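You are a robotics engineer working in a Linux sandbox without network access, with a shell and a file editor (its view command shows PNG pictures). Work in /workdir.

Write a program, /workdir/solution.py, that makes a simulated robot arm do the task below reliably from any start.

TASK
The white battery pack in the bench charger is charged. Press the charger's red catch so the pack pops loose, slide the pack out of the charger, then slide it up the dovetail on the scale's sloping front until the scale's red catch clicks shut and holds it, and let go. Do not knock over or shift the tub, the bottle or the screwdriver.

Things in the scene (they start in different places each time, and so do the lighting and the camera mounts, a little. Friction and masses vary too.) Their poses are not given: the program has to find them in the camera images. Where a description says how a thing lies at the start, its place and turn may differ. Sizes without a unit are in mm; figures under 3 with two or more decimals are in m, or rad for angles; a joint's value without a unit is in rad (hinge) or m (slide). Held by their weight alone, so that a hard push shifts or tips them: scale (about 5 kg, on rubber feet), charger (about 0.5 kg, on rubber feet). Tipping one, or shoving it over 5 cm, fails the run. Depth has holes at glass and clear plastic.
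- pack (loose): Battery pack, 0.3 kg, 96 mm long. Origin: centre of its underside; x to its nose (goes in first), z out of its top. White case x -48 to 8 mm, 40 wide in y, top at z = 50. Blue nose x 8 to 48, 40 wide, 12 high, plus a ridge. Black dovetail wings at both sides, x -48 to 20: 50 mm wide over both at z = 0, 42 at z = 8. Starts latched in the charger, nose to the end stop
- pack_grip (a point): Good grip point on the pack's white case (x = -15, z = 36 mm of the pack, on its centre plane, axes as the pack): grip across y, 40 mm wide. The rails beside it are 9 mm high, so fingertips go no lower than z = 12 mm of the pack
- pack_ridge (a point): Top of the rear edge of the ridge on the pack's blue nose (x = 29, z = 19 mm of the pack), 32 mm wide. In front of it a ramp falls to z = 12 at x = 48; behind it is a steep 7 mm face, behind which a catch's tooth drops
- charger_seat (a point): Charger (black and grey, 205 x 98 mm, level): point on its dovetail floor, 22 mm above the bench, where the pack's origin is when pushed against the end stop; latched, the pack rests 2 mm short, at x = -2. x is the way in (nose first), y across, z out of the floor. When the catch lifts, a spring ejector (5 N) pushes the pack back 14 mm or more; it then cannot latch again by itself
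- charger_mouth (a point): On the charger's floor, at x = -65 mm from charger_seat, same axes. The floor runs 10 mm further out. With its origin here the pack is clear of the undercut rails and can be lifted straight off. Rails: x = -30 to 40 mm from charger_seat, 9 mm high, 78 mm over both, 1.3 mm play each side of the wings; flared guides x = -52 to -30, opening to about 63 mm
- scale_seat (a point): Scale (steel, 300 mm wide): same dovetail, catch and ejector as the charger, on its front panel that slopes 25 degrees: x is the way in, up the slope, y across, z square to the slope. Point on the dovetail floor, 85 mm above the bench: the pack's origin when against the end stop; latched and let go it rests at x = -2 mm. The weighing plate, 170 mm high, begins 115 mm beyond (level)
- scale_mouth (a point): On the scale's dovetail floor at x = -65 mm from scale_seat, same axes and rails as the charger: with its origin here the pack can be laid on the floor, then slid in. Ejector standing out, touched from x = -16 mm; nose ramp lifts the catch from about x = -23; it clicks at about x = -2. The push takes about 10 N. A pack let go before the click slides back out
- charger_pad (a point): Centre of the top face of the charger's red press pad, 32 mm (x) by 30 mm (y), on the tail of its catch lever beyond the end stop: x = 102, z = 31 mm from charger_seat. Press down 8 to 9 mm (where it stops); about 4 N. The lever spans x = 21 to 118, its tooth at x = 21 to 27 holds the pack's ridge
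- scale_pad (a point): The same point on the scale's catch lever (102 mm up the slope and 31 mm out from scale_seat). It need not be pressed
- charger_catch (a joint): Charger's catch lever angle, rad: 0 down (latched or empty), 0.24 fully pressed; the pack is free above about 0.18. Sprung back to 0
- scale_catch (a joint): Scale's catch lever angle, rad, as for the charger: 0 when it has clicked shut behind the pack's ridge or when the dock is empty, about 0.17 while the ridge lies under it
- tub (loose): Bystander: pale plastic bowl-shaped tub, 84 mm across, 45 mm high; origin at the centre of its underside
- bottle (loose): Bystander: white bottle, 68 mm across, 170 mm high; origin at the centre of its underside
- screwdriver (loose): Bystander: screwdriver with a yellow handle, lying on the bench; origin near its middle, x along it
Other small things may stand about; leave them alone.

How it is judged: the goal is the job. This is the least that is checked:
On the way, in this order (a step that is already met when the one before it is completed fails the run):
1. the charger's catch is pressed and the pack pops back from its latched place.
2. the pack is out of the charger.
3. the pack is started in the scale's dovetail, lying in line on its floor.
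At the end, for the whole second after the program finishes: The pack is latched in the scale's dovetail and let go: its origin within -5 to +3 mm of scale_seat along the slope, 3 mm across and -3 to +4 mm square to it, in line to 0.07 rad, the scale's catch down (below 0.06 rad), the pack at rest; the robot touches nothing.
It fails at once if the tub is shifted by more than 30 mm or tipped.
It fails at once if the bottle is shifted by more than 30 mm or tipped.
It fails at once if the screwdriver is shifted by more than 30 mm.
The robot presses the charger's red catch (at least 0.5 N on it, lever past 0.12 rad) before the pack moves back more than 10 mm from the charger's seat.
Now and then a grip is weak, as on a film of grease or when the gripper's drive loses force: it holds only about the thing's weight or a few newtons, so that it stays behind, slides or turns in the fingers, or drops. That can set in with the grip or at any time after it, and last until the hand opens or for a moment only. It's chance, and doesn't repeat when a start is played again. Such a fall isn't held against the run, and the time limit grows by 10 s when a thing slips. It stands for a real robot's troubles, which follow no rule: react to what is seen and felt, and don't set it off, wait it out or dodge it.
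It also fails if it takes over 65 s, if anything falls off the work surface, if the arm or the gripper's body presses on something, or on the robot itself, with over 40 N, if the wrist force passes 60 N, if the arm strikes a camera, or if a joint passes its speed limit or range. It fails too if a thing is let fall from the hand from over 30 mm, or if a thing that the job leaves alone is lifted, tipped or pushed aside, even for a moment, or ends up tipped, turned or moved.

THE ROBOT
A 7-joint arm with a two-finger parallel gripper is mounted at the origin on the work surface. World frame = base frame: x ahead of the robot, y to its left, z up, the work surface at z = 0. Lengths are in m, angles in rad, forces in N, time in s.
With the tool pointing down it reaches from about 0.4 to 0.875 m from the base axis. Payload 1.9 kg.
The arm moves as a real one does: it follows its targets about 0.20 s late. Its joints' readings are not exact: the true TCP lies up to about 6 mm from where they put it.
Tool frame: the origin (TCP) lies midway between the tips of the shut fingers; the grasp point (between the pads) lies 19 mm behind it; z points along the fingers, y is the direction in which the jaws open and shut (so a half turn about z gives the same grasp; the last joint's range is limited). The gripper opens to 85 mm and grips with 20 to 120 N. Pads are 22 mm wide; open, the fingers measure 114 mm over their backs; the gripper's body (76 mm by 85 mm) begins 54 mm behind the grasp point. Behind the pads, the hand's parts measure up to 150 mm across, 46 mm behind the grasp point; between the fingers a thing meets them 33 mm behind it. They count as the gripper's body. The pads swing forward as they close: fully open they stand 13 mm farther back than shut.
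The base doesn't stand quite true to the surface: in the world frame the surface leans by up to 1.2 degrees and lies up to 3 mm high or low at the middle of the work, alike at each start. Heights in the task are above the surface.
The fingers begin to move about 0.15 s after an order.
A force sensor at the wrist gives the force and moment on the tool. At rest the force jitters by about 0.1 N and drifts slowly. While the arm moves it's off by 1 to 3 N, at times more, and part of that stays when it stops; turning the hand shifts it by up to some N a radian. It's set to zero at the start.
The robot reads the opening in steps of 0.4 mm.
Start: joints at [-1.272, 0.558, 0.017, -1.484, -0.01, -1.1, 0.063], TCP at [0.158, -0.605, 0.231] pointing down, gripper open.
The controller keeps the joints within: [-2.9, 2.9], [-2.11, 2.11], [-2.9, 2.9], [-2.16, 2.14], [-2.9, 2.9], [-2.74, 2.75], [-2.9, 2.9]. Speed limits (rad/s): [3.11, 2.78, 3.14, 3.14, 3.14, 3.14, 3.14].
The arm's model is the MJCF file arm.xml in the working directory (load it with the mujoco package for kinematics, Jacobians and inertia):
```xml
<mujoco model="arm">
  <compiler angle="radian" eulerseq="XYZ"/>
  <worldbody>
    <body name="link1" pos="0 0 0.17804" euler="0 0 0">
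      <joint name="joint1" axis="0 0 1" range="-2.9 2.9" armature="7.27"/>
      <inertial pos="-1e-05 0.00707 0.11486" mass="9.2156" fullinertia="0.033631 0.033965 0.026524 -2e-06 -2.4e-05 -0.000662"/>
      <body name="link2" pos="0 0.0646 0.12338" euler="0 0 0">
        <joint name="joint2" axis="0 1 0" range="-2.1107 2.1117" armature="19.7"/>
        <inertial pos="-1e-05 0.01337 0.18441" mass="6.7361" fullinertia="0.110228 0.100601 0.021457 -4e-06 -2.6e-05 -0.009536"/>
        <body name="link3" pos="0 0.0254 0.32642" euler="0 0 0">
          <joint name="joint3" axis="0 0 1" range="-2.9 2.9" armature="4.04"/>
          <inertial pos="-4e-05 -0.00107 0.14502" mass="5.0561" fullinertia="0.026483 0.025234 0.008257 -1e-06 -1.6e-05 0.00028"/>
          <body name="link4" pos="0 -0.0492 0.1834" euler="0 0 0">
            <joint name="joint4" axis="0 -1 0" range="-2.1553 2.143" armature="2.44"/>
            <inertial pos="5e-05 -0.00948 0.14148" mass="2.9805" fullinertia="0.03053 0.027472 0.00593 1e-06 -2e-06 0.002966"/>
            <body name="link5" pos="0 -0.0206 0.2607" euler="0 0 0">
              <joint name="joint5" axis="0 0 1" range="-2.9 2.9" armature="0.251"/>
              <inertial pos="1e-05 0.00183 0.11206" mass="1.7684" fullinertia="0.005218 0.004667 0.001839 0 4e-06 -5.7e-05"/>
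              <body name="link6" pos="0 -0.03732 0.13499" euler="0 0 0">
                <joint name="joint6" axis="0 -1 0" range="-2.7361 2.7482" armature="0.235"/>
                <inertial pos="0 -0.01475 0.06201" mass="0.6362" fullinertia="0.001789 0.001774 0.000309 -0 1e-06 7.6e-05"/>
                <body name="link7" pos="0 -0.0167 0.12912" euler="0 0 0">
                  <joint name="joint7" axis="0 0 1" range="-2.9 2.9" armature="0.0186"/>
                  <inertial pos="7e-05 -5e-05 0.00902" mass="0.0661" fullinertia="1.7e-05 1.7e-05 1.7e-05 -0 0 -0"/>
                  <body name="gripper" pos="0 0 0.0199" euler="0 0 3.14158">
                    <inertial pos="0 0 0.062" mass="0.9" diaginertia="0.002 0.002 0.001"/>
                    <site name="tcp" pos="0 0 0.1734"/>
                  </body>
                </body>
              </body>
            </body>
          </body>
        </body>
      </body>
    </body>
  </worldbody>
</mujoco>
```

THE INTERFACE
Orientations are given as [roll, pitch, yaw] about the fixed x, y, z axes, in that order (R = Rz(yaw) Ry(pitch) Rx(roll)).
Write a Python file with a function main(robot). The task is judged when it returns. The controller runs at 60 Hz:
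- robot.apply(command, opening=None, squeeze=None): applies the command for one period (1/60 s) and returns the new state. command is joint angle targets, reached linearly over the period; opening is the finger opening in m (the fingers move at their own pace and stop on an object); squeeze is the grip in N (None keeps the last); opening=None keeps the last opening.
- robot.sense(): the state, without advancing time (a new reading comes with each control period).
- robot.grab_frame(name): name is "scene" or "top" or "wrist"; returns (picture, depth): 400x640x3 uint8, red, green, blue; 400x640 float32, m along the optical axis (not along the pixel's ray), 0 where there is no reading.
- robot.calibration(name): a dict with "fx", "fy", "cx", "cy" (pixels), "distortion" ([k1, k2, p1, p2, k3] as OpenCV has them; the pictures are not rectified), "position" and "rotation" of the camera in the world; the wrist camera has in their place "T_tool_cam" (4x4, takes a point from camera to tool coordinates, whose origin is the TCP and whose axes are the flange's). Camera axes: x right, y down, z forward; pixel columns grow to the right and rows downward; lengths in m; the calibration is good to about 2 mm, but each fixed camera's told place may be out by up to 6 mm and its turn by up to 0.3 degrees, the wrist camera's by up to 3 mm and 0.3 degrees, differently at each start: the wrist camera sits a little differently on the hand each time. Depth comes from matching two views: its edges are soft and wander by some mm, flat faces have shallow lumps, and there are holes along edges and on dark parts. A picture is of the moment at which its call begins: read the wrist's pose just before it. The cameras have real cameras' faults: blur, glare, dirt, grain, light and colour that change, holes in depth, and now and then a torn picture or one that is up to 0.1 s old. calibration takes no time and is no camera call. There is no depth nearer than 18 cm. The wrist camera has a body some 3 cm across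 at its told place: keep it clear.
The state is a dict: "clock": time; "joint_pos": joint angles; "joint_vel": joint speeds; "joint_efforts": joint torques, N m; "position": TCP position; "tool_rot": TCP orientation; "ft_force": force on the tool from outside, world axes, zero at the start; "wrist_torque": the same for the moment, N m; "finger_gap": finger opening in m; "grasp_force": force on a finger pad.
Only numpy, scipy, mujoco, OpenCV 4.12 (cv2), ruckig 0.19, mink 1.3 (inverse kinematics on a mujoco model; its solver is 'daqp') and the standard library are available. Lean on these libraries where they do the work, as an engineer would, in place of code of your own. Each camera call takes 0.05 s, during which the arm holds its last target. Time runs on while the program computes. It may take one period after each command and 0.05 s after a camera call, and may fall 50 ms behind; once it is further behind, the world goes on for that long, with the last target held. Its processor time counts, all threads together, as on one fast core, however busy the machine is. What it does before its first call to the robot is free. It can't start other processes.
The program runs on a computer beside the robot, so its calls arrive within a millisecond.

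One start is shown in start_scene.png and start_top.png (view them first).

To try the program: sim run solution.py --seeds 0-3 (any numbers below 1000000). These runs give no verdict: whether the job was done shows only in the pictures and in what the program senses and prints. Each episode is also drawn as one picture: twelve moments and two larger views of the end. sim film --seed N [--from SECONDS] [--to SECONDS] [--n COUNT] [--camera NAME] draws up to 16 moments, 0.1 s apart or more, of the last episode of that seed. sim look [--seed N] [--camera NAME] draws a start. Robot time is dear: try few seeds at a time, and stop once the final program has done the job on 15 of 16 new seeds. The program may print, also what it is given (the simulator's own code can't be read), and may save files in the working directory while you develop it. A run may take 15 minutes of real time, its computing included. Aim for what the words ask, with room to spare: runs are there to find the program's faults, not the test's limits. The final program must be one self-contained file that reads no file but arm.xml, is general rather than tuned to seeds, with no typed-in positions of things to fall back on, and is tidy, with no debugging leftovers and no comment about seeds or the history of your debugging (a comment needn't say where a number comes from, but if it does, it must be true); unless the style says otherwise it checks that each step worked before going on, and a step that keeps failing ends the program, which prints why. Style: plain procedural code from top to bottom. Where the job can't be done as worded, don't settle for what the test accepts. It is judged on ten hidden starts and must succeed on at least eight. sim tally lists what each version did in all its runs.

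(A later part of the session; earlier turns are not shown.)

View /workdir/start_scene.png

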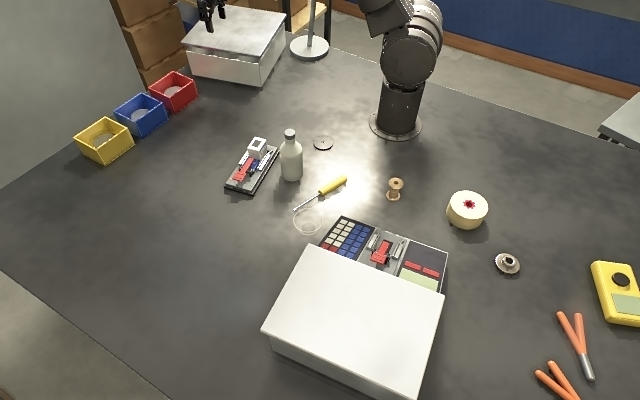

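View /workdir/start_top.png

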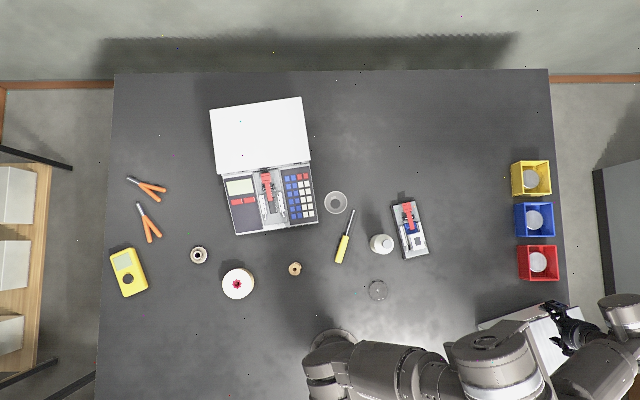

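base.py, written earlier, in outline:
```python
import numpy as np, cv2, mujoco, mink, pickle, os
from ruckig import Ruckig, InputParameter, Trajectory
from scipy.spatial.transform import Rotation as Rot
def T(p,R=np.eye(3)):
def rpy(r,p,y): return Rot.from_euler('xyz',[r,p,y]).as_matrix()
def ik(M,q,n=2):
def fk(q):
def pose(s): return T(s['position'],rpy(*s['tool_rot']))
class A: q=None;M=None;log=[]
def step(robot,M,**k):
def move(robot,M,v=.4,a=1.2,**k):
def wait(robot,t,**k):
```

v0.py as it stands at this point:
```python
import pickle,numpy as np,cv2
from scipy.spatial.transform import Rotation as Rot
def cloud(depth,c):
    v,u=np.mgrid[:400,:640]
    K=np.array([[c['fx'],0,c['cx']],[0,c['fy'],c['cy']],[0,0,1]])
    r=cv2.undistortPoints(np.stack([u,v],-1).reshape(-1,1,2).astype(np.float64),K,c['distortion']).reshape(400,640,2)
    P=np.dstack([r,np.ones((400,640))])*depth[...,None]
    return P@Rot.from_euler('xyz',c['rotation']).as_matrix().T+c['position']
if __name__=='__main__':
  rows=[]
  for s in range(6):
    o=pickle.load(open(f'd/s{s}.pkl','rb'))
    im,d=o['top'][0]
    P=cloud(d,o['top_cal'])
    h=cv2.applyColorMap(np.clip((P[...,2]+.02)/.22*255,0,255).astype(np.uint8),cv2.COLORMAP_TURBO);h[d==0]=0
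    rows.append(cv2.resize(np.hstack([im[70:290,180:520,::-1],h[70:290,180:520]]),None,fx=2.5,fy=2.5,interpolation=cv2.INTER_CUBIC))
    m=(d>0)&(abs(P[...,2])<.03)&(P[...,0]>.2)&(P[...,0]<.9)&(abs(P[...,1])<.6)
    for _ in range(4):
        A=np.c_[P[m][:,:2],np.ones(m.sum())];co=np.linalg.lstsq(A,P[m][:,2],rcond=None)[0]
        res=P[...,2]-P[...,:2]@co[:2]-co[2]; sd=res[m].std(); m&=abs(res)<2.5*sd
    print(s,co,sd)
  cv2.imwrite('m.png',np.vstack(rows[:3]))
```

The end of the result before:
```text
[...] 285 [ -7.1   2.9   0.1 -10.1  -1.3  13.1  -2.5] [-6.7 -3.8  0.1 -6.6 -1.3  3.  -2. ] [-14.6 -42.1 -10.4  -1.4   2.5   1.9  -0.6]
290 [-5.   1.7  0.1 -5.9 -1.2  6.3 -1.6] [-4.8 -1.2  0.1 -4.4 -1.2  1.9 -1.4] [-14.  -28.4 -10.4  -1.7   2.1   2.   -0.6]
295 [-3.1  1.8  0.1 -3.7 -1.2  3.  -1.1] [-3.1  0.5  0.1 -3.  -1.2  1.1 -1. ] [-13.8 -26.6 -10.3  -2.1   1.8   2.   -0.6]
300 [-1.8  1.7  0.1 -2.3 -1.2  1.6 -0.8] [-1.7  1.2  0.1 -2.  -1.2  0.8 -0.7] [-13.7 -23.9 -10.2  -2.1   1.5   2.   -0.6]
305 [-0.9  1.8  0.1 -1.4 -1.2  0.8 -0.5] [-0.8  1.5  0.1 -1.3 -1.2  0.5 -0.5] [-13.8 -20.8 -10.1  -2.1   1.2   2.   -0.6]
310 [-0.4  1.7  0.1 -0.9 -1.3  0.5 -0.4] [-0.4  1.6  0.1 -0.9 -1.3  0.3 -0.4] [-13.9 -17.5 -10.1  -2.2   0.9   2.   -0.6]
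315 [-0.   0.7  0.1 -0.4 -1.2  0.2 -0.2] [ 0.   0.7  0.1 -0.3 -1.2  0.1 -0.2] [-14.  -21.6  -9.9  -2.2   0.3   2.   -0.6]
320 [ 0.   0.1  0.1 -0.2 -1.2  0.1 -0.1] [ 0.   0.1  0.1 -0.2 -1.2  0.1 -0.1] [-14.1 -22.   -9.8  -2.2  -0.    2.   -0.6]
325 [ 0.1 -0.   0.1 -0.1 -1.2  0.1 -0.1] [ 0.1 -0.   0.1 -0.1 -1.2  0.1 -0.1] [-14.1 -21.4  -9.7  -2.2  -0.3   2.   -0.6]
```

```bash
cd /workdir; cat > v5.py <<'E'
from base import *
import glob
rows=[]
for f in sorted(glob.glob('d/p1_*')):
    o=pickle.load(open(f,'rb'));c=o['cal'];K=np.array([[c['fx'],0,c['cx']],[0,c['fy'],c['cy']],[0,0,1]]);C=np.linalg.inv(c['T_tool_cam']);row=[]
    for k,zt in ((2,0),(3,-.003),(5,-.003)):
        im,d=o['v'][k][1][0]
        x,y=np.meshgrid(np.arange(.025,-.03,-.00025),np.arange(.05,-.05,-.00025),indexing='ij')
        p=np.stack([x,y,0*x+zt],-1).reshape(-1,3)@C[:3,:3].T+C[:3,3]
        uv=cv2.projectPoints(p,np.zeros(3),np.zeros(3),K,c['distortion'])[0].reshape(*x.shape,2).astype(np.float32)
        a=cv2.remap(im[...,::-1],uv,None,1);m=cv2.remap((d>0).astype(np.uint8),uv,None,0)
        cv2.drawContours(a,cv2.findContours(m,cv2.RETR_LIST,1)[0],-1,(0,255,0));a[::4,200]=(255,0,255);a[56,::4]=(255,0,255)
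        row.append(cv2.resize(a,None,fx=1.5,fy=1.5))
    rows.append(np.hstack(row))
cv2.imwrite('m.png',np.vstack(rows))
o=pickle.load(open('d/p1_191.pkl','rb'))
cv2.imwrite('m2.png',cv2.resize(o['v'][6][1][0][0][150:330,210:430,::-1],None,fx=5,fy=5,interpolation=cv2.INTER_CUBIC))
E
python v5.py
```

View /workdir/m.png

View /workdir/m2.png

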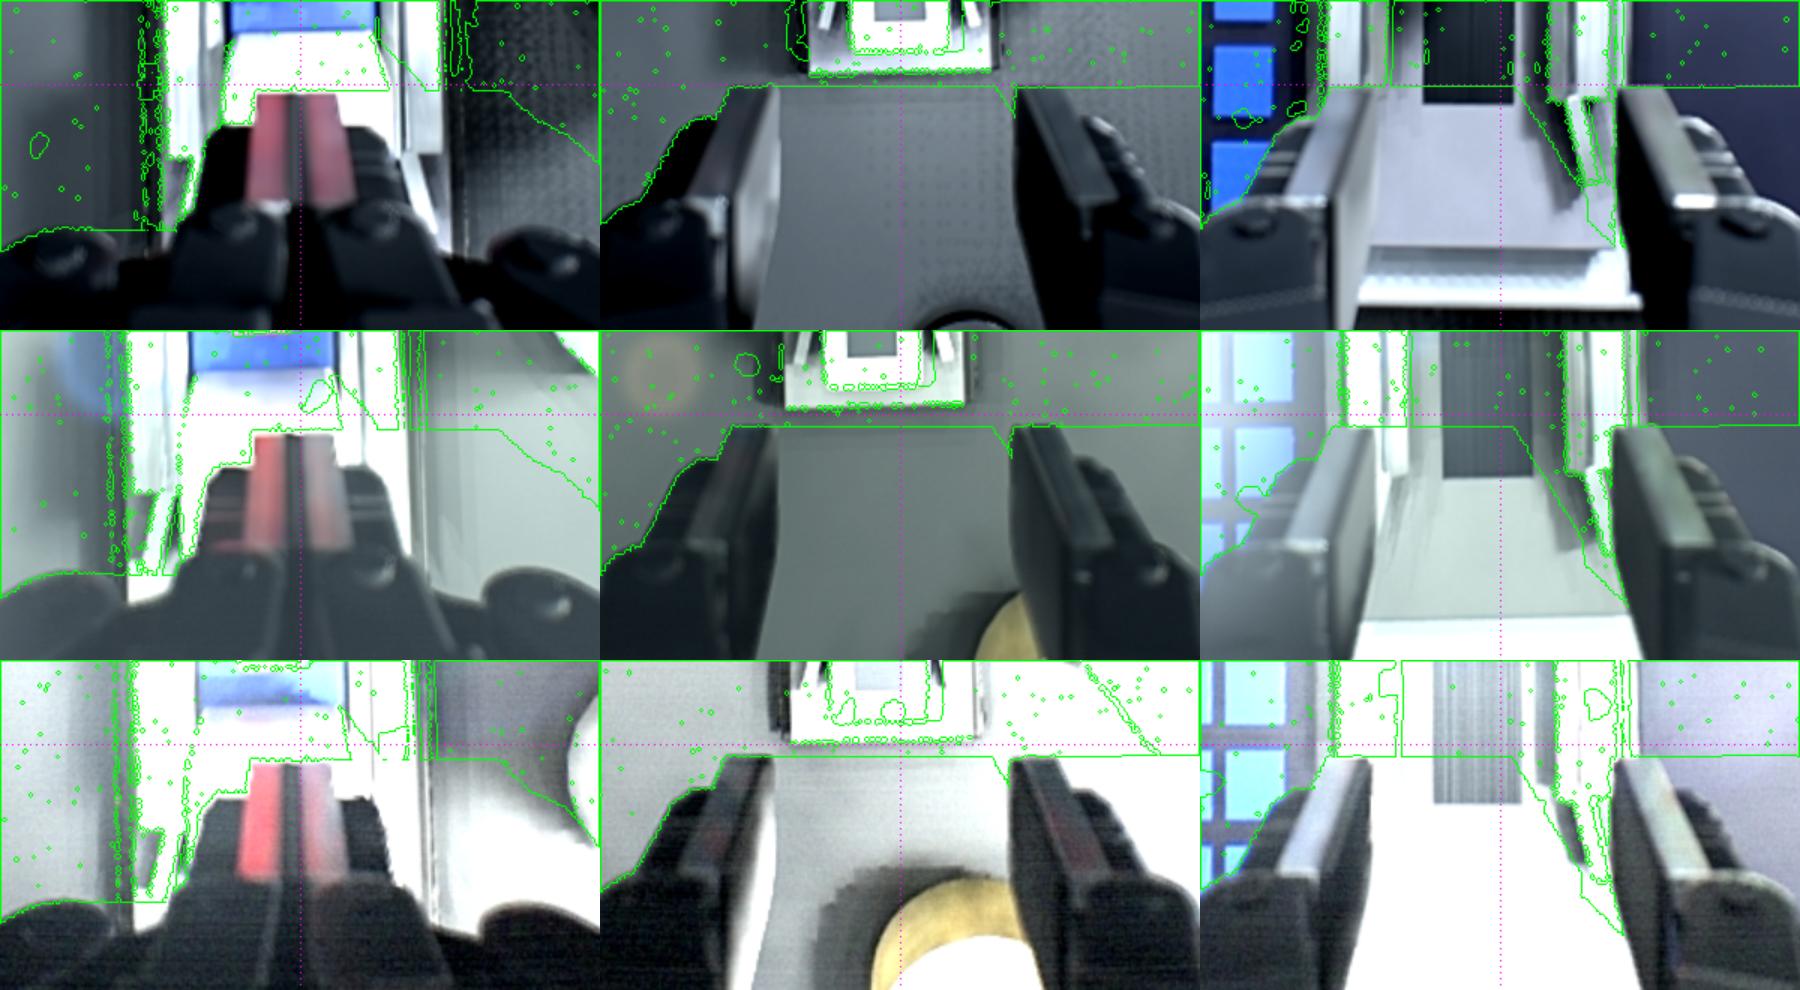

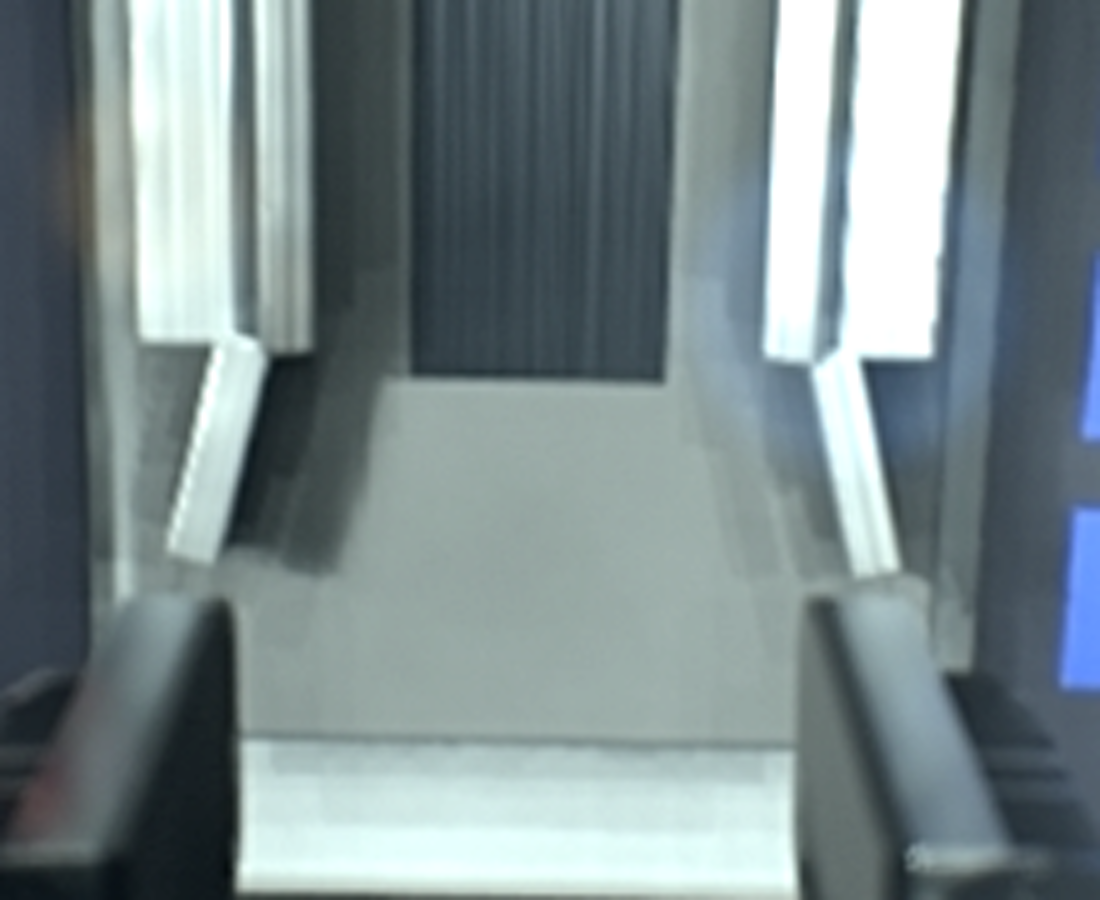

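```bash
cd /workdir; cat > per.py <<'E'
import cv2, numpy as np
from scipy.ndimage import map_coordinates
from scipy.optimize import least_squares
from scipy.spatial.transform import Rotation
MM=1e-3
SLOPE=np.radians(25)
def pose(x=0.,y=0.,z=0.,roll=0.,pitch=0.,yaw=0.):
    T=np.eye(4);T[:3,:3]=Rotation.from_euler('xyz',[roll,pitch,yaw]).as_matrix();T[:3,3]=x,y,z;return T
inv=np.linalg.inv
def transform(T,p): return p@T[:3,:3].T+T[:3,3]
# blocks: x0,x1,|y|0,|y|1,z at x0,z at x1
DOCK=[(-75,120,0,40,0,0),(-30,40,22,39,9,9),(48,58,0,22,16,16),(58,73,12,20,21,21),(21,86,0,8,28,28),(86,118,0,15,31,31)]
PACK=[(-48,20,0,23,4,4),(8,48,0,20,12,12),(29,48,0,16,19,12),(-48,8,0,20,50,50)]
CHARGER=[(-100,145,0,66,-22,-22),(-80,125,0,49,-10,-10)]+DOCK+PACK
SCALE=[(-125,250,0,175,-85,-85),(-95,115,0,148,-50,48),(115,250,0,150,85,85)]
def relief(blocks,x,y):
    z=np.full(np.shape(x),np.nan)
    for x0,x1,y0,y1,z0,z1 in np.array(blocks)*MM:
        m=(x>=x0)&(x<x1)&(abs(y)>=y0)&(abs(y)<y1)
        z=np.where(m,np.fmax(z,z0+(z1-z0)*(x-x0)/(x1-x0)),z)
    return z
def rays(c):
    v,u=np.mgrid[:400,:640]
    K=np.array([[c['fx'],0,c['cx']],[0,c['fy'],c['cy']],[0,0,1]])
    r=cv2.undistortPoints(np.stack([u,v],-1).reshape(-1,1,2).astype(np.float32),K,np.array(c['distortion'])).reshape(400,640,2)
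    return np.dstack([r,np.ones((400,640))])
def fill(depth):
    cols=np.arange(depth.shape[1]);ok=depth>0
    l=np.maximum.accumulate(np.where(ok,cols,0),1);r=np.minimum.accumulate(np.where(ok,cols,cols[-1])[:,::-1],1)[:,::-1]
    far=np.maximum(np.take_along_axis(depth,l,1),np.take_along_axis(depth,r,1))
    return np.where(r-l<20,far,0)
def height_map(p,lo,hi,cell):
    shape=np.ceil((np.array(hi)-lo)/cell).astype(int)
    ij=np.floor((p[:,:2]-lo)/cell).astype(int);m=((ij>=0)&(ij<shape)).all(1)
    k=np.ravel_multi_index(ij[m].T,shape);n=np.bincount(k,minlength=shape.prod()).reshape(shape).astype(np.float32)
    s=np.bincount(k,p[m,2],shape.prod()).reshape(shape).astype(np.float32)
    return s/np.maximum(n,1),(n>0).astype(np.float32)
def search(p,blocks,lo,hi,cell,yaws):
    H,W=height_map(p,lo,hi,cell)
    b=np.array(blocks)*MM;mid=(b[:,0].min()+b[:,1].max())/2;n=int(np.hypot(b[:,1].max()-mid,b[:,3].max())/cell)+1
    gx,gy=np.mgrid[-n:n+1,-n:n+1]*cell;best=(np.inf,None)
    f=lambda a,k:cv2.filter2D(a,-1,k.astype(np.float32),borderType=cv2.BORDER_CONSTANT)
    for a in yaws:
        z=relief(blocks,gx*np.cos(a)+gy*np.sin(a)+mid,gy*np.cos(a)-gx*np.sin(a));m=np.isfinite(z);z=np.nan_to_num(z)
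        cnt=f(W,m);e=(f(W*H*H,m)-2*f(W*H,z)+f(W,z*z))/np.maximum(cnt,1);e[cnt<.5*m.sum()]=np.inf
        ij=np.unravel_index(e.argmin(),e.shape)
        if e[ij]<best[0]: best=(e[ij],pose(*(lo+(np.array(ij)+.5)*cell),yaw=a)@pose(-mid))
    return best[1],np.sqrt(best[0])
def refine(points,blocks,T,blurs=(4,2,1),tilt=True):
    gx,gy=(np.mgrid[-150:260,-180:180]+.5)*MM
    Z=relief(blocks,gx,gy);known=np.isfinite(Z).astype(np.float32);Z=np.nan_to_num(Z).astype(np.float32)
    at=lambda A,p:map_coordinates(A,(p[:,:2]/MM+[149.5,179.5]).T,order=1,mode='nearest')
    p=transform(inv(T),points);points=points[at(cv2.dilate(known,np.ones((31,31))),p)>.5]
    points=points[::len(points)//8000+1]
    for b in blurs:
        Zb=cv2.GaussianBlur(Z,None,b)/np.maximum(cv2.GaussianBlur(known,None,b),1e-6)
        p=transform(inv(T),points);p=p[at(cv2.erode(known,np.ones((5,5))),p)>.99]
        free=[0,1,2,3,4,5] if tilt and b==blurs[-1] else [0,1,2,5]
        def D(v):
            w=np.zeros(6);w[free]=v;return pose(*w)
        def res(v):
            q=transform(inv(D(v-1)),p);return q[:,2]-at(Zb,q)
        r=least_squares(res,np.ones(len(free)),loss='soft_l1',f_scale=b*MM,diff_step=1e-5,x_scale=np.array([1,1,1,20,20,20])[free]*MM,max_nfev=15,ftol=1e-4)
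        T=T@D(r.x-1)
    return T,np.mean(abs(r.fun)<2.5*MM),len(p)
E
cat > t1.py <<'E'
from per import *
import pickle,glob,time
from v0 import cloud
cv2.setNumThreads(1)
np.set_printoptions(precision=2,suppress=True,linewidth=200)
def show(T): return np.r_[T[:3,3]*1000,Rotation.from_matrix(T[:3,:3]).as_euler('xyz',degrees=True)]
for s in range(6):
    o=pickle.load(open(f'd/s{s}.pkl','rb'));d=np.median([f[1] for f in o['top']],0);p=cloud(d,o['top_cal'])[d>0]
    p=p[(p[:,2]>-.05)&(p[:,2]<.25)]
    m=abs(p[:,2])<.02;co=np.linalg.lstsq(np.c_[p[m,:2],np.ones(m.sum())],p[m,2],rcond=None)[0];p[:,2]-=p[:,:2]@co[:2]+co[2]
    for B,z,cell in((CHARGER,.022,.006),(SCALE,.085,.01)):
        t=time.process_time()
        T,e=search(p-[0,0,z],B,np.array([.2,-.7]),np.array([1.,.7]),cell,np.radians(np.arange(-90,91,7.5)))
        t1=time.process_time()
        T2,f,n=refine(p,B,pose(z=z)@T,(6,3),False)
        print(s,show(T),round(e*1000,1),show(T2),round(f,2),n,round(t1-t,2),round(time.process_time()-t1,2))
for f in sorted(glob.glob('d/p1_*')):
    o=pickle.load(open(f,'rb'));R=rays(o['cal'])
    for k,n in ((0,'c'),(1,'c'),(2,'c'),(3,'c'),(4,'s'),(5,'s'),(6,'s')):
      for fl in (0,1):
        M,fr=o['v'][k];im,d=fr[0];d=fill(d) if fl else d;C=M@o['cal']['T_tool_cam']
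        p=transform(C,(R*d[...,None])[d>0]);t=time.process_time()
        B=DOCK+([(a-2,b-2,*c) for a,b,*c in PACK] if n=='c' else [])
        T,fr_,N=refine(p,B,o['o'][n])
        t=time.process_time()-t
        # colour check
        Cd=inv(T)@C;dr=R@Cd[:3,:3].T;P=Cd[:3,3]+dr*((.029-Cd[2,3])/dr[...,2:])
        g=im.astype(float);red=(g[...,0]-g[...,1:].max(2))/(g[...,0]+20)>.2
        ys=[]
        for a,b in((.025,.045),(.09,.11)):
            m=red&(P[...,0]>a)&(P[...,0]<b)&(abs(P[...,1])<.022);ys.append(P[m][:,1].mean()*1000 if m.sum()>50 else np.nan)
        print(f,k,fl,show(inv(o['o'][n])@T),round(fr_,2),N,round(t,2),np.array(ys))
E
OPENBLAS_NUM_THREADS=1 python t1.py
```

```text
0 [468.69 332.06   0.     0.     0.     7.5 ] 7.3 [468.77 330.87  23.22   0.     0.     7.48] 0.46 2340 1.83 0.05
0 [ 544.63 -218.82    0.      0.      0.    -15.  ] 25.3 [ 551.83 -225.39   85.71    0.      0.    -11.64] 0.45 1275 0.52 0.05
1 [ 522.5 -319.     0.     0.     0.     0. ] 7.4 [ 521.79 -318.94   22.65    0.      0.     -3.82] 0.49 2183 1.54 0.07
1 [603.03 176.84   0.     0.     0.     7.5 ] 27.8 [605.31 165.72  85.62   0.     0.    10.34] 0.42 1323 0.73 0.06
2 [451.27 196.82   0.     0.     0.   -15.  ] 7.0 [450.97 193.91  23.17   0.     0.   -15.64] 0.49 2158 1.34 0.06
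2 [ 523.03 -356.84    0.      0.      0.     -7.5 ] 24.0 [ 527.29 -347.55   85.17    0.      0.     -9.83] 0.44 1233 0.51 0.04
3 [ 444.69 -244.06    0.      0.      0.     -7.5 ] 7.5 [ 444.77 -240.08   23.25    0.      0.    -11.41] 0.47 2202 1.27 0.05
3 [533.03 266.84   0.     0.     0.     7.5 ] 22.7 [540.56 277.09  86.43   0.     0.     2.3 ] 0.43 1071 0.51 0.04
4 [499.27 178.82   0.     0.     0.   -15.  ] 6.8 [500.71 177.14  22.38   0.     0.   -11.89] 0.5 2179 1.44 0.06
4 [ 604.63 -318.82    0.      0.      0.    -15.  ] 26.7 [ 609.49 -330.     85.18    0.      0.    -10.4 ] 0.43 1605 0.51 0.04
5 [ 547.27 -247.18    0.      0.      0.    -15.  ] 7.1 [ 548.26 -245.54   22.72    0.      0.    -16.76] 0.47 2170 1.25 0.04
5 [603.03 233.16   0.     0.     0.    -7.5 ] 25.4 [608.82 218.6   85.67   0.     0.    -5.37] 0.45 1212 0.49 0.04
d/p1_-240.pkl 0 0 [-9.69  3.96  3.29  0.24  1.31 -1.24] 0.87 4328 0.08 [-0.83 -0.6 ]
d/p1_-240.pkl 0 1 [-9.7   3.92  3.31  0.19  1.36 -1.34] 0.87 4586 0.09 [-0.75 -0.41]
d/p1_-240.pkl 1 0 [-8.79  3.65  3.63 -0.14  1.51 -1.76] 0.88 4886 0.12 [-0.78 -0.33]
d/p1_-240.pkl 1 1 [-8.75  3.51  3.58 -0.22  1.46 -1.65] 0.87 5488 0.12 [-0.75 -0.43]
d/p1_-240.pkl 2 0 [-8.93  3.12  3.96  0.24  1.71 -1.29] 0.86 4951 0.12 [-0.51 -0.54]
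d/p1_-240.pkl 2 1 [-8.9   3.08  3.89  0.31  1.66 -1.28] 0.85 4685 0.11 [-0.43 -0.49]
d/p1_-240.pkl 3 0 [-9.69  4.    3.31  0.07  1.34 -1.26] 0.87 4337 0.12 [-0.99 -0.97]
d/p1_-240.pkl 3 1 [-9.71  4.01  3.3   0.1   1.36 -1.31] 0.86 4582 0.12 [-0.95 -0.89]
d/p1_-240.pkl 4 0 [ 0.15 -5.82  5.16  0.16  0.86  0.55] 0.93 4685 0.13 [-0.04  0.18]
d/p1_-240.pkl 4 1 [ 0.21 -5.91  5.12  0.12  0.88  0.46] 0.92 4951 0.07 [0.18 0.41]
d/p1_-240.pkl 5 0 [ 0.72 -5.75  5.28  0.34  0.79  0.48] 0.92 5006 0.08 [0.18 0.26]
d/p1_-240.pkl 5 1 [ 0.8  -5.96  5.24  0.03  0.8   0.39] 0.89 5523 0.09 [0.3  0.52]
d/p1_-240.pkl 6 0 [ 1.31 -5.51  5.37  0.29  0.66  0.94] 0.9 5054 0.09 [ 0.64 -0.53]
d/p1_-240.pkl 6 1 [ 1.39 -6.35  5.06 -1.4   0.5   0.38] 0.84 5005 0.09 [0.92 0.44]
d/p1_191.pkl 0 0 [-13.75  -8.65  -3.57  -0.87   1.17  -1.64] 0.87 4118 0.1 [-0.77 -0.39]
d/p1_191.pkl 0 1 [-13.84  -9.01  -3.56  -0.81   1.19  -1.44] 0.87 4370 0.1 [-0.49 -0.34]
d/p1_191.pkl 1 0 [-13.22  -7.83  -2.66  -1.1    1.33  -1.83] 0.87 4435 0.1 [-0.43 -0.61]
d/p1_191.pkl 1 1 [-13.28  -7.96  -2.66  -1.23   1.34  -1.9 ] 0.84 5029 0.12 [-0.33 -0.43]
d/p1_191.pkl 2 0 [-13.39  -8.35  -2.46  -0.45   1.44  -1.35] 0.85 4826 0.09 [-0.41 -7.57]
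d/p1_191.pkl 2 1 [-13.4   -8.39  -2.49  -0.67   1.44  -1.41] 0.83 4575 0.11 [-0.44 -7.53]
d/p1_191.pkl 3 0 [-13.81  -8.7   -3.52  -0.7    1.19  -1.6 ] 0.87 4123 0.1 [-0.6  -0.16]
d/p1_191.pkl 3 1 [-13.75  -8.83  -3.56  -0.85   1.22  -1.6 ] 0.86 4381 0.11 [-0.61 -0.12]
d/p1_191.pkl 4 0 [-13.29  -2.08   0.68  -0.23   0.86  -1.33] 0.92 4244 0.08 [ 0.14 -0.24]
d/p1_191.pkl 4 1 [-13.34  -2.12   0.63  -0.24   0.89  -1.45] 0.92 4473 0.1 [0.25 0.01]
d/p1_191.pkl 5 0 [-12.75  -2.3    1.18  -0.23   0.91  -1.44] 0.91 4813 0.08 [0.21 0.1 ]
d/p1_191.pkl 5 1 [-12.65  -2.4    1.13  -0.33   0.91  -1.44] 0.9 5302 0.1 [0.2  0.12]
d/p1_191.pkl 6 0 [-11.92  -2.56   1.12  -0.08   0.99  -1.17] 0.93 5095 0.09 [-0.18   nan]
d/p1_191.pkl 6 1 [-11.87  -2.78   1.1   -0.08   0.96  -1.1 ] 0.92 5328 0.1 [-0.02   nan]
d/p1_329.pkl 0 0 [-14.65  -5.28  -1.23   0.06   1.22  -1.29] 0.86 4012 0.09 [  nan -6.82]
d/p1_329.pkl 0 1 [-14.69  -5.2   -1.27  -0.19   1.23  -1.52] 0.84 4410 0.09 [  nan -6.51]
d/p1_329.pkl 1 0 [-14.05  -5.03  -0.13  -0.4    1.43  -1.86] 0.87 4487 0.1 [nan nan]
d/p1_329.pkl 1 1 [-14.08  -5.18  -0.18  -0.6    1.42  -1.91] 0.85 5053 0.1 [nan nan]
d/p1_329.pkl 2 0 [-14.18  -5.78   0.2    0.24   1.67  -1.14] 0.85 4771 0.13 [  nan -7.79]
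d/p1_329.pkl 2 1 [-14.18  -6.     0.1   -0.08   1.59  -1.02] 0.83 4527 0.14 [  nan -7.94]
d/p1_329.pkl 3 0 [-14.61  -5.24  -1.05  -0.14   1.27  -1.34] 0.87 4114 0.19 [  nan -6.79]
d/p1_329.pkl 3 1 [-14.59  -5.46  -1.1   -0.34   1.27  -1.29] 0.84 4430 0.17 [  nan -6.79]
d/p1_329.pkl 4 0 [-11.63  -3.98   1.34   0.34   1.06  -0.39] 0.91 4179 0.14 [nan nan]
d/p1_329.pkl 4 1 [-11.61  -4.14   1.23   0.18   1.07  -0.43] 0.89 4553 0.16 [nan nan]
d/p1_329.pkl 5 0 [-10.75  -4.55   2.02   0.32   1.06  -0.4 ] 0.92 4819 0.18 [  nan -4.62]
d/p1_329.pkl 5 1 [-10.68  -4.75   1.95   0.23   1.04  -0.36] 0.89 5385 0.16 [  nan -4.53]
d/p1_329.pkl 6 0 [-10.05  -4.47   1.88   0.5    1.07  -0.36] 0.92 4952 0.16 [nan nan]
d/p1_329.pkl 6 1 [-10.04  -4.71   1.83   0.58   1.12   0.12] 0.9 5321 0.14 [nan nan]
```

```bash
cd /workdir; cat > solution.py <<'E'
"""Move the battery pack from the bench charger into the dovetail on the scale."""
from types import SimpleNamespace

import cv2
import mink
import mujoco
import numpy as np
from numpy.linalg import inv, norm
from ruckig import InputParameter, Ruckig, Trajectory
from scipy.ndimage import map_coordinates
from scipy.optimize import least_squares
from scipy.spatial.transform import Rotation

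cv2.setNumThreads(1)
MM = 1e-3
DT = 1 / 60
SLOPE = np.radians(25)
X, Y, Z = np.eye(3)
SQUEEZE = 90.0
OPENING = 62 * MM

DOCK = [(-75, 120, 0, 40, 0, 0), (-30, 40, 22, 39, 9, 9), (48, 58, 0, 22, 16, 16),
        (58, 73, 12, 20, 21, 21), (21, 86, 0, 8, 28, 28), (86, 118, 0, 15, 31, 31)]
PACK = [(-48, 20, 0, 23, 4, 4), (8, 48, 0, 20, 12, 12), (29, 48, 0, 16, 19, 12), (-48, 8, 0, 20, 50, 50)]
CHARGER = [(-100, 145, 0, 66, -22, -22), (-80, 125, 0, 49, -10, -10)] + DOCK + PACK
SCALE = [(-125, 100, 0, 175, -85, -85), (-95, 115, 0, 148, -50, 48), (115, 250, 0, 150, 85, 85)]


def pose(x=0.0, y=0.0, z=0.0, roll=0.0, pitch=0.0, yaw=0.0):
    T = np.eye(4)
    T[:3, :3] = Rotation.from_euler("xyz", [roll, pitch, yaw]).as_matrix()
    T[:3, 3] = x, y, z
    return T


def transform(T, points):
    return points @ T[:3, :3].T + T[:3, 3]


DOWN = pose(roll=np.pi)
GRIP = pose(-15 * MM, 0, 36 * MM, pitch=SLOPE) @ DOWN @ pose(z=16 * MM)


def connect(robot):
    model = mujoco.MjModel.from_xml_path("arm.xml")
    arm = SimpleNamespace(robot=robot, config=mink.Configuration(model))
    arm.reach = mink.FrameTask("tcp", "site", position_cost=1.0, orientation_cost=0.3)
    arm.elbow = mink.PostureTask(model, cost=np.array([0, 0, 1e-2, 0, 0, 0, 0]))
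    arm.elbow.set_target(np.zeros(7))
    model.jnt_range[:] *= 0.99
    arm.limits = [mink.ConfigurationLimit(model),
                  mink.VelocityLimit(model, {f"joint{i}": 2.0 for i in range(1, 8)})]
    arm.state = robot.sense()
    arm.config.update(np.array(arm.state["joint_pos"]))
    arm.target = tool_pose(arm)
    arm.forces = [np.zeros(6)]
    arm.cameras = {name: camera_model(robot.calibration(name)) for name in ("top", "wrist")}
    return arm


def tool_pose(arm):
    return pose(*arm.state["position"], *arm.state["tool_rot"])


def step(arm, target, opening=None, squeeze=None):
    arm.target = target
    arm.reach.set_target(mink.SE3.from_matrix(target))
    velocity = mink.solve_ik(arm.config, [arm.reach, arm.elbow], DT, "daqp", 1e-6, limits=arm.limits)
    arm.config.integrate_inplace(velocity, DT)
    arm.state = arm.robot.apply(arm.config.q, opening, squeeze)
    arm.forces = arm.forces[-11:] + [np.r_[arm.state["ft_force"], arm.state["wrist_torque"]]]


def wrench(arm, count=4):
    return np.mean(arm.forces[-count:], axis=0)


def hold(arm, seconds, opening=None, squeeze=None):
    for _ in range(max(1, round(seconds / DT))):
        step(arm, arm.target, opening, squeeze)


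def settle(arm, tolerance=0.7 * MM):
    for _ in range(75):
        step(arm, arm.target)
        if norm(arm.state["position"] - arm.target[:3, 3]) < tolerance and norm(arm.state["joint_vel"]) < 0.02:
            return


def move(arm, goal, speed=0.4, opening=None):
    start = arm.target
    shift = goal[:3, 3] - start[:3, 3]
    turn = Rotation.from_matrix(goal[:3, :3] @ start[:3, :3].T).as_rotvec()
    length = max(norm(shift), 0.35 * norm(turn), 1e-6)
    request, profile = InputParameter(1), Trajectory(1)
    request.target_position = [length]
    request.max_velocity, request.max_acceleration, request.max_jerk = [speed], [3 * speed], [24 * speed]
    Ruckig(1).calculate(request, profile)
    for t in np.arange(DT, profile.duration + DT, DT):
        share = profile.at_time(min(t, profile.duration))[0][0] / length
        target = pose(*(start[:3, 3] + share * shift))
        target[:3, :3] = Rotation.from_rotvec(share * turn).as_matrix() @ start[:3, :3]
        step(arm, target, opening)


def push(arm, frame, direction, distance, speed, limit, tare, give=(0, 0, 0)):
    axes = frame[:3, :3]
    for _ in range(int(np.ceil(distance / (speed * DT)))):
        force = (wrench(arm) - tare)[:3] @ axes
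        if -force @ direction > limit:
            along = axes @ direction
            lead = (arm.target[:3, 3] - arm.state["position"]) @ along
            step(arm, pose(*(-lead * along)) @ arm.target)
            return True
        excess = force - np.clip(force, -2.0, 2.0)
        velocity = speed * direction + np.clip(0.35 * MM * excess * give, -0.01, 0.01)
        step(arm, pose(*(axes @ velocity * DT)) @ arm.target)
    return False


def camera_model(calibration):
    c = calibration
    K = np.array([[c["fx"], 0, c["cx"]], [0, c["fy"], c["cy"]], [0, 0, 1]])
    distortion = np.array(c["distortion"], float)
    v, u = np.mgrid[:400, :640].astype(np.float32)
    rays = cv2.undistortPoints(np.dstack([u, v]).reshape(-1, 1, 2), K, distortion).reshape(400, 640, 2)
    mount = np.array(c["T_tool_cam"]) if "T_tool_cam" in c else pose(*c["position"], *c["rotation"])
    return SimpleNamespace(K=K, distortion=distortion, rays=np.dstack([rays, np.ones_like(u)]), mount=mount)


def depth_picture(arm, name):
    return np.sort([arm.robot.grab_frame(name)[1] for _ in range(3)], axis=0)[1]


def scan(arm, name):
    camera = arm.cameras[name]
    T = camera.mount
    if name == "wrist":
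        settle(arm, 1.2 * MM)
        hold(arm, 0.1)
        T = tool_pose(arm) @ T
    depth = depth_picture(arm, name)
    return transform(T, camera.rays[depth > 0] * depth[depth > 0, None])


def relief(blocks, x, y):
    z = np.full(np.shape(x), np.nan)
    for x0, x1, y0, y1, z0, z1 in np.array(blocks) * MM:
        inside = (x >= x0) & (x < x1) & (abs(y) >= y0) & (abs(y) < y1)
        z[inside] = np.fmax(z[inside], z0 + (z1 - z0) * (x[inside] - x0) / (x1 - x0))
    return z


def search(points, blocks, low, high, cell, yaws):
    shape = np.ceil((high - low) / cell).astype(int)
    ij = np.floor((points[:, :2] - low) / cell).astype(int)
    inside = ((ij >= 0) & (ij < shape)).all(axis=1)
    index = np.ravel_multi_index(ij[inside].T, shape)
    count = np.bincount(index, minlength=shape.prod()).reshape(shape)
    height = np.bincount(index, points[inside, 2], shape.prod()).reshape(shape) / np.maximum(count, 1)

    def correlate(image, kernel):
        return cv2.filter2D(np.float32(image), -1, np.float32(kernel), borderType=cv2.BORDER_CONSTANT)

    size = np.array(blocks) * MM
    middle = (size[:, 0].min() + size[:, 1].max()) / 2
    n = int(np.hypot(size[:, 1].max() - middle, size[:, 3].max()) / cell) + 1
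    gx, gy = np.mgrid[-n:n + 1, -n:n + 1] * cell
    best = None, np.inf
    for yaw in yaws:
        c, s = np.cos(yaw), np.sin(yaw)
        z = relief(blocks, c * gx + s * gy + middle, c * gy - s * gx)
        known, z = np.isfinite(z), np.nan_to_num(z)
        seen = correlate(count > 0, known)
        error = correlate(height ** 2, known) - 2 * correlate(height, z) + correlate(count > 0, z ** 2)
        error = np.where(seen > 0.6 * known.sum(), error / np.maximum(seen, 1), np.inf)
        spot = np.array(np.unravel_index(error.argmin(), error.shape))
        if error.min() < best[1] ** 2:
            best = pose(*(low + (spot + 0.5) * cell), yaw=yaw) @ pose(-middle), np.sqrt(abs(error.min()))
    return best


def refine(points, blocks, T, blurs=(4, 2, 1), tilt=True):
    gx, gy = (np.mgrid[-150:260, -180:180] + 0.5) * MM
    z = relief(blocks, gx, gy)
    known, z = np.float32(np.isfinite(z)), np.float32(np.nan_to_num(z))

    def sample(image, local):
        return map_coordinates(image, (local[:, :2] / MM + [149.5, 179.5]).T, order=1, mode="nearest")

    points = points[norm(points[:, :2] - T[:2, 3], axis=1) < 0.3]
    points = points[sample(cv2.dilate(known, np.ones((31, 31))), transform(inv(T), points)) > 0.5]
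    points = points[::len(points) // 8000 + 1]
    for blur in blurs:
        smooth = cv2.GaussianBlur(z, None, blur) / np.maximum(cv2.GaussianBlur(known, None, blur), 1e-6)
        local = transform(inv(T), points)
        local = local[sample(cv2.erode(known, np.ones((5, 5))), local) > 0.99]
        if len(local) < 100:
            return T, 0.0
        free = np.diag([1, 1, 1, 20, 20, 20]) * MM
        free = free if tilt and blur == blurs[-1] else free[[0, 1, 2, 5]]

        def misfit(v):
            moved = transform(inv(pose(*((v - 1) @ free))), local)
            return (moved[:, 2] - sample(smooth, moved)) / MM

        fit = least_squares(misfit, np.ones(len(free)), loss="soft_l1", f_scale=blur,
                            diff_step=0.01, max_nfev=20, ftol=1e-4)
        T = T @ pose(*((fit.x - 1) @ free))
    return T, np.mean(abs(fit.fun) < 2.5)


def with_pack(x):
    return DOCK + [(x0 + x / MM, x1 + x / MM, *rest) for x0, x1, *rest in PACK]


def survey(arm):
    points = scan(arm, "top")
    points = points[(points[:, 2] > -0.05) & (points[:, 2] < 0.25) & (norm(points[:, :2], axis=1) < 1.0)]
    flat = points[::7]
    plane = np.zeros(3)
    for band in (0.025, 0.012):
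        basis = np.c_[flat[:, :2], np.ones(len(flat))]
        near = abs(flat[:, 2] - basis @ plane) < band
        plane = np.linalg.lstsq(basis[near], flat[near, 2], rcond=None)[0]
    bench = pose(z=plane[2], roll=plane[1], pitch=-plane[0])
    points = transform(inv(bench), points)
    docks = []
    for blocks, height, cell in ((CHARGER, 22 * MM, 8 * MM), (SCALE, 85 * MM, 14 * MM)):
        T, error = search(points - height * Z, blocks, np.array([0.2, -0.75]), np.array([1.0, 0.75]), cell,
                          np.radians(np.arange(-90, 91, 10)))
        print("search", error)
        docks.append(bench @ refine(points, blocks, pose(z=height) @ T, (8, 3), tilt=False)[0])
    return bench, points, docks[0], docks[1] @ pose(pitch=-SLOPE)


def centre_wrist_camera(arm):
    camera = arm.cameras["wrist"]
    depth = depth_picture(arm, "wrist")
    x, y = np.meshgrid(np.arange(4.5, 7.6, 0.5) * MM, np.arange(0, 16, 0.1) * MM, indexing="ij")
    uv = project(camera, np.c_[x.ravel(), y.ravel(), np.zeros(x.size)])
    seen = map_coordinates(np.float32(depth > 0), uv[:, ::-1].T, order=1).reshape(x.shape) > 0.5
    offset = np.median(y[0, seen.argmax(axis=1)]) - 6.9 * MM
    print("camera offset", offset)
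    if abs(offset) < 5 * MM:
        camera.mount = pose(y=-offset) @ camera.mount


def project(camera, points):
    local = transform(inv(camera.mount), points)
    return cv2.projectPoints(local, np.zeros(3), np.zeros(3), camera.K, camera.distortion)[0][:, 0]


def pack_in_dock(points, dock):
    p = transform(inv(dock), points)
    top = p[(abs(p[:, 2] - 50 * MM) < 4 * MM) & (abs(p[:, 1]) < 15 * MM) & (abs(p[:, 0] + 0.05) < 0.09), 0]
    print("top", len(top), np.percentile(top, [1, 99]))
    return np.percentile(top, 99) - 8 * MM


def pack_at(arm, dock):
    return (inv(dock) @ tool_pose(arm) @ inv(GRIP))[:3, 3]


def main(robot):
    arm = connect(robot)
    bench, things, charger, scale = survey(arm)
    say = lambda *a: (print(round(arm.state["clock"], 2), *a), getattr(robot, "mark", lambda *a: 0)(a[0], locals_))
    locals_ = {}
    move(arm, pose(z=0.04) @ arm.target, opening=0.0)
    scale_view = lambda: scale @ pose(-0.03, 0, 0.085, pitch=SLOPE) @ DOWN
    charger_view = lambda: charger @ pose(0.005, 0, 0.125) @ DOWN
    def over(T):
        T = T.copy(); T[2, 3] = 0.25
        return T
    move(arm, over(scale_view()), 0.5)
    move(arm, scale_view())
    settle(arm, 2 * MM)
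    centre_wrist_camera(arm)
    old = scale
    scale, q = refine(scan(arm, "wrist"), DOCK, scale)
    say("scale", q, scale[:3, 3], (inv(old) @ scale)[:3, 3])
    move(arm, over(arm.target))
    move(arm, over(charger_view()), 0.5)
    move(arm, charger_view())
    old = charger
    charger, q = refine(scan(arm, "wrist"), with_pack(-2 * MM), charger)
    locals_.update(charger=charger, scale=scale, bench=bench)
    say("charger", q, charger[:3, 3], (inv(old) @ charger)[:3, 3])
    move(arm, charger @ pose(0.102, 0, 0.07) @ DOWN)
    move(arm, charger @ pose(0.102, 0, 0.037) @ DOWN, 0.2)
    settle(arm, 1.5 * MM)
    tare = wrench(arm)
    say("press")
    r = push(arm, charger, -Z, 0.022, 0.01, 8.0, tare)
    hold(arm, 0.4)
    say("pressed", r, (inv(charger) @ tool_pose(arm))[:3, 3], wrench(arm) - tare)
    move(arm, charger @ pose(0.102, 0, 0.08) @ DOWN, 0.3)
    move(arm, charger_view(), opening=OPENING)
    points = scan(arm, "wrist")
    x = pack_in_dock(points, charger)
    old = charger
    charger, q = refine(points, with_pack(x), charger, (2, 1))
    say("popped", x, q, (inv(old) @ charger)[:3, 3])
    pack = charger @ pose(x)
    move(arm, pack @ GRIP @ pose(z=-0.05))
    move(arm, pack @ GRIP, 0.15)
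    settle(arm)
    tare = wrench(arm)
    say("grip")
    hold(arm, 0.6, 0.0, SQUEEZE)
    say("gripped", arm.state["finger_gap"], arm.state["grasp_force"], wrench(arm) - tare)
    r = push(arm, charger, -X, x + 0.072, 0.04, 15, tare, (0, 1, 1))
    settle(arm)
    say("out", r, pack_at(arm, charger), wrench(arm) - tare)
    move(arm, pose(z=0.07) @ arm.target, 0.2)
    settle(arm, 2 * MM)
    depth_picture(arm, "wrist")
    say("lifted", wrench(arm) - tare)
    move(arm, over(arm.target))
    hover = scale @ pose(-0.082, 0, 0.008) @ GRIP
    move(arm, over(hover))
    move(arm, scale @ pose(-0.082, 0, 0.03) @ GRIP)
    depth_picture(arm, "wrist")
    move(arm, hover, 0.1)
    settle(arm)
    depth_picture(arm, "wrist")
    say("hover", wrench(arm) - tare)
    tare = wrench(arm)
    r = push(arm, scale, -Z, 0.014, 0.007, 3.0, tare)
    say("touch", r, pack_at(arm, scale))
    move(arm, pose(*(scale[:3, 2] * 0.8 * MM)) @ arm.target, 0.05)
    hold(arm, 0.2)
    r = push(arm, scale, X, 0.074, 0.02, 20.0, tare, (0, 1, 1))
    say("slid", r, pack_at(arm, scale))
    r = r or push(arm, scale, X, 0.02, 0.007, 22.0, tare, (0, 1, 1))
    say("stop", r, pack_at(arm, scale))
    hold(arm, 0.2)
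    r = push(arm, scale, -X, 0.008, 0.006, 6.0, tare, (0, 1, 1))
    say("tug", r, pack_at(arm, scale))
    hold(arm, 0.5, OPENING)
    move(arm, pose(z=0.06) @ arm.target, 0.2)
    move(arm, scale_view())
    say("end", pack_in_dock(scan(arm, "wrist"), scale))
E
cat > harness.py <<'E'
import sys,pickle,traceback,os;sys.path.insert(0,'/workdir')
import numpy as np, solution
np.set_printoptions(precision=4,suppress=True,linewidth=200)
class R:
    def __init__(s,r): s.r=r;s.log=[];s.fr=[];s.marks=[];s.loc={}
    def sense(s): return s.r.sense()
    def calibration(s,n): return s.r.calibration(n)
    def mark(s,n,l): s.marks.append((n,len(s.log)));s.loc.update(l)
    def apply(s,q,o=None,z=None):
        st=s.r.apply(q,o,z);s.log.append((np.array(q),st));return st
    def grab_frame(s,n):
        st=s.r.sense();f=s.r.grab_frame(n);s.fr.append((n,st,f));return f
def main(robot):
    r=R(robot)
    try: solution.main(r)
    except Exception: traceback.print_exc(file=sys.stdout)
    finally:
        n=f'd/r_{os.getpid()}.pkl';print(n)
        pickle.dump(dict(log=r.log,fr=r.fr,marks=r.marks,loc=r.loc,cal={k:robot.calibration(k) for k in('top','wrist','scene')}),open(n,'wb'))
E
sim run harness.py --seeds 0-1
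```

```text
seed 0: ran (37.29 s, 1.29 s of it while the program computed)
  peaks (forces smoothed over 0.04 s; joint_speed as a share of its limit): {'wrist_N': 40.31, 'joint_speed': 0.33}
  printed:
    search 0.007980373
    search 0.01483253
    camera offset 0.0018999999999999998
    4.5 scale 0.955229793977813 [ 0.5342 -0.2281  0.0839] [-0.0168 -0.0055  0.0023]
    8.33 charger 0.8709610604805302 [0.4602 0.3231 0.0249] [-0.0087 -0.0059 -0.0036]
    10.12 press
    12.07 pressed True [ 0.1027 -0.      0.0237] [ 2.5798  0.1489 17.5125  0.0485 -0.2978 -0.0065]
    top 2766 [-0.0727 -0.0267]
    13.97 popped -0.034738579724149676 0.866372731897575 [ 0.0003  0.0005 -0.0004]
    16.1 grip
    16.7 gripped 0.038658 89.90622282028198 [ 1.2808  2.4182 22.7115  0.1764  1.4576 -0.1815]
    17.92 out False [-0.0715 -0.0003  0.0044] [-0.2661  0.4668 -3.9423  0.038  -0.2701 -0.0093]
    18.98 lifted [-0.115   0.0206 -4.1446  0.026  -0.2851 -0.0009]
    23.97 hover [-0.0071  0.0401 -4.2666 -0.0325  0.3107 -0.005 ]
    25.55 touch True [-0.0821  0.0003 -0.0006]
    29.73 slid False [-0.0124 -0.0007  0.0022]
    32.28 stop True [ 0.0021 -0.0006  0.0023]
    33.53 tug True [ 0.0022 -0.0006  0.0007]
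    top 1886 [-0.0442 -0.0265]
    35.73 end -0.034484857552173814
    d/r_9572.pkl
seed 1: ran (39.7 s, 2.15 s of it while the program computed)
  peaks (forces smoothed over 0.04 s; joint_speed as a share of its limit): {'wrist_N': 39.43, 'joint_speed': 0.38}
  printed:
    search 0.007861929
    search 0.012217953
    camera offset -0.0013
    5.86 scale 0.9566652909616178 [0.5953 0.1507 0.0826] [-0.0119 -0.0129  0.0034]
    9.73 charger 0.868260144524736 [ 0.5199 -0.3287  0.0238] [-0.0008 -0.0099  0.0038]
    11.58 press
    13.57 pressed True [ 0.1023 -0.0005  0.0234] [ 2.3385  1.0928 15.4475  0.1874 -0.3027 -0.0111]
    top 1262 [-0.0671 -0.0385]
    15.5 popped -0.04649979399497081 0.8784300104202848 [-0.0003  0.0008 -0.0004]
    17.88 grip
    18.48 gripped 0.038658 90.21235942840576 [ 1.9044  0.6766 20.3745  0.3669  1.1608 -0.1393]
    19.78 out False [-0.0723  0.0005  0.0042] [-0.1737 -0.5134 -3.3347 -0.0167 -0.2264 -0.0051]
    20.83 lifted [-0.3521 -0.5525 -3.1007 -0.0146 -0.2328 -0.0081]
    25.75 hover [-0.259  -0.1381 -3.1489  0.0087  0.3142 -0.002 ]
    27.27 touch True [-0.0821  0.0005 -0.0002]
    31.45 slid False [-0.0118  0.0002  0.0025]
    34.32 stop False [ 0.0065 -0.0002  0.0021]
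    35.85 tug False [ 0.009  -0.0002  0.0001]
    top 1453 [-0.0371 -0.0236]
    38.12 end -0.031592986810302044
    d/r_9573.pkl
seed 0 drawn, picture: /workdir/pics/film_12_0.png
seed 1 drawn, picture: /workdir/pics/film_12_1.png
2 run
```

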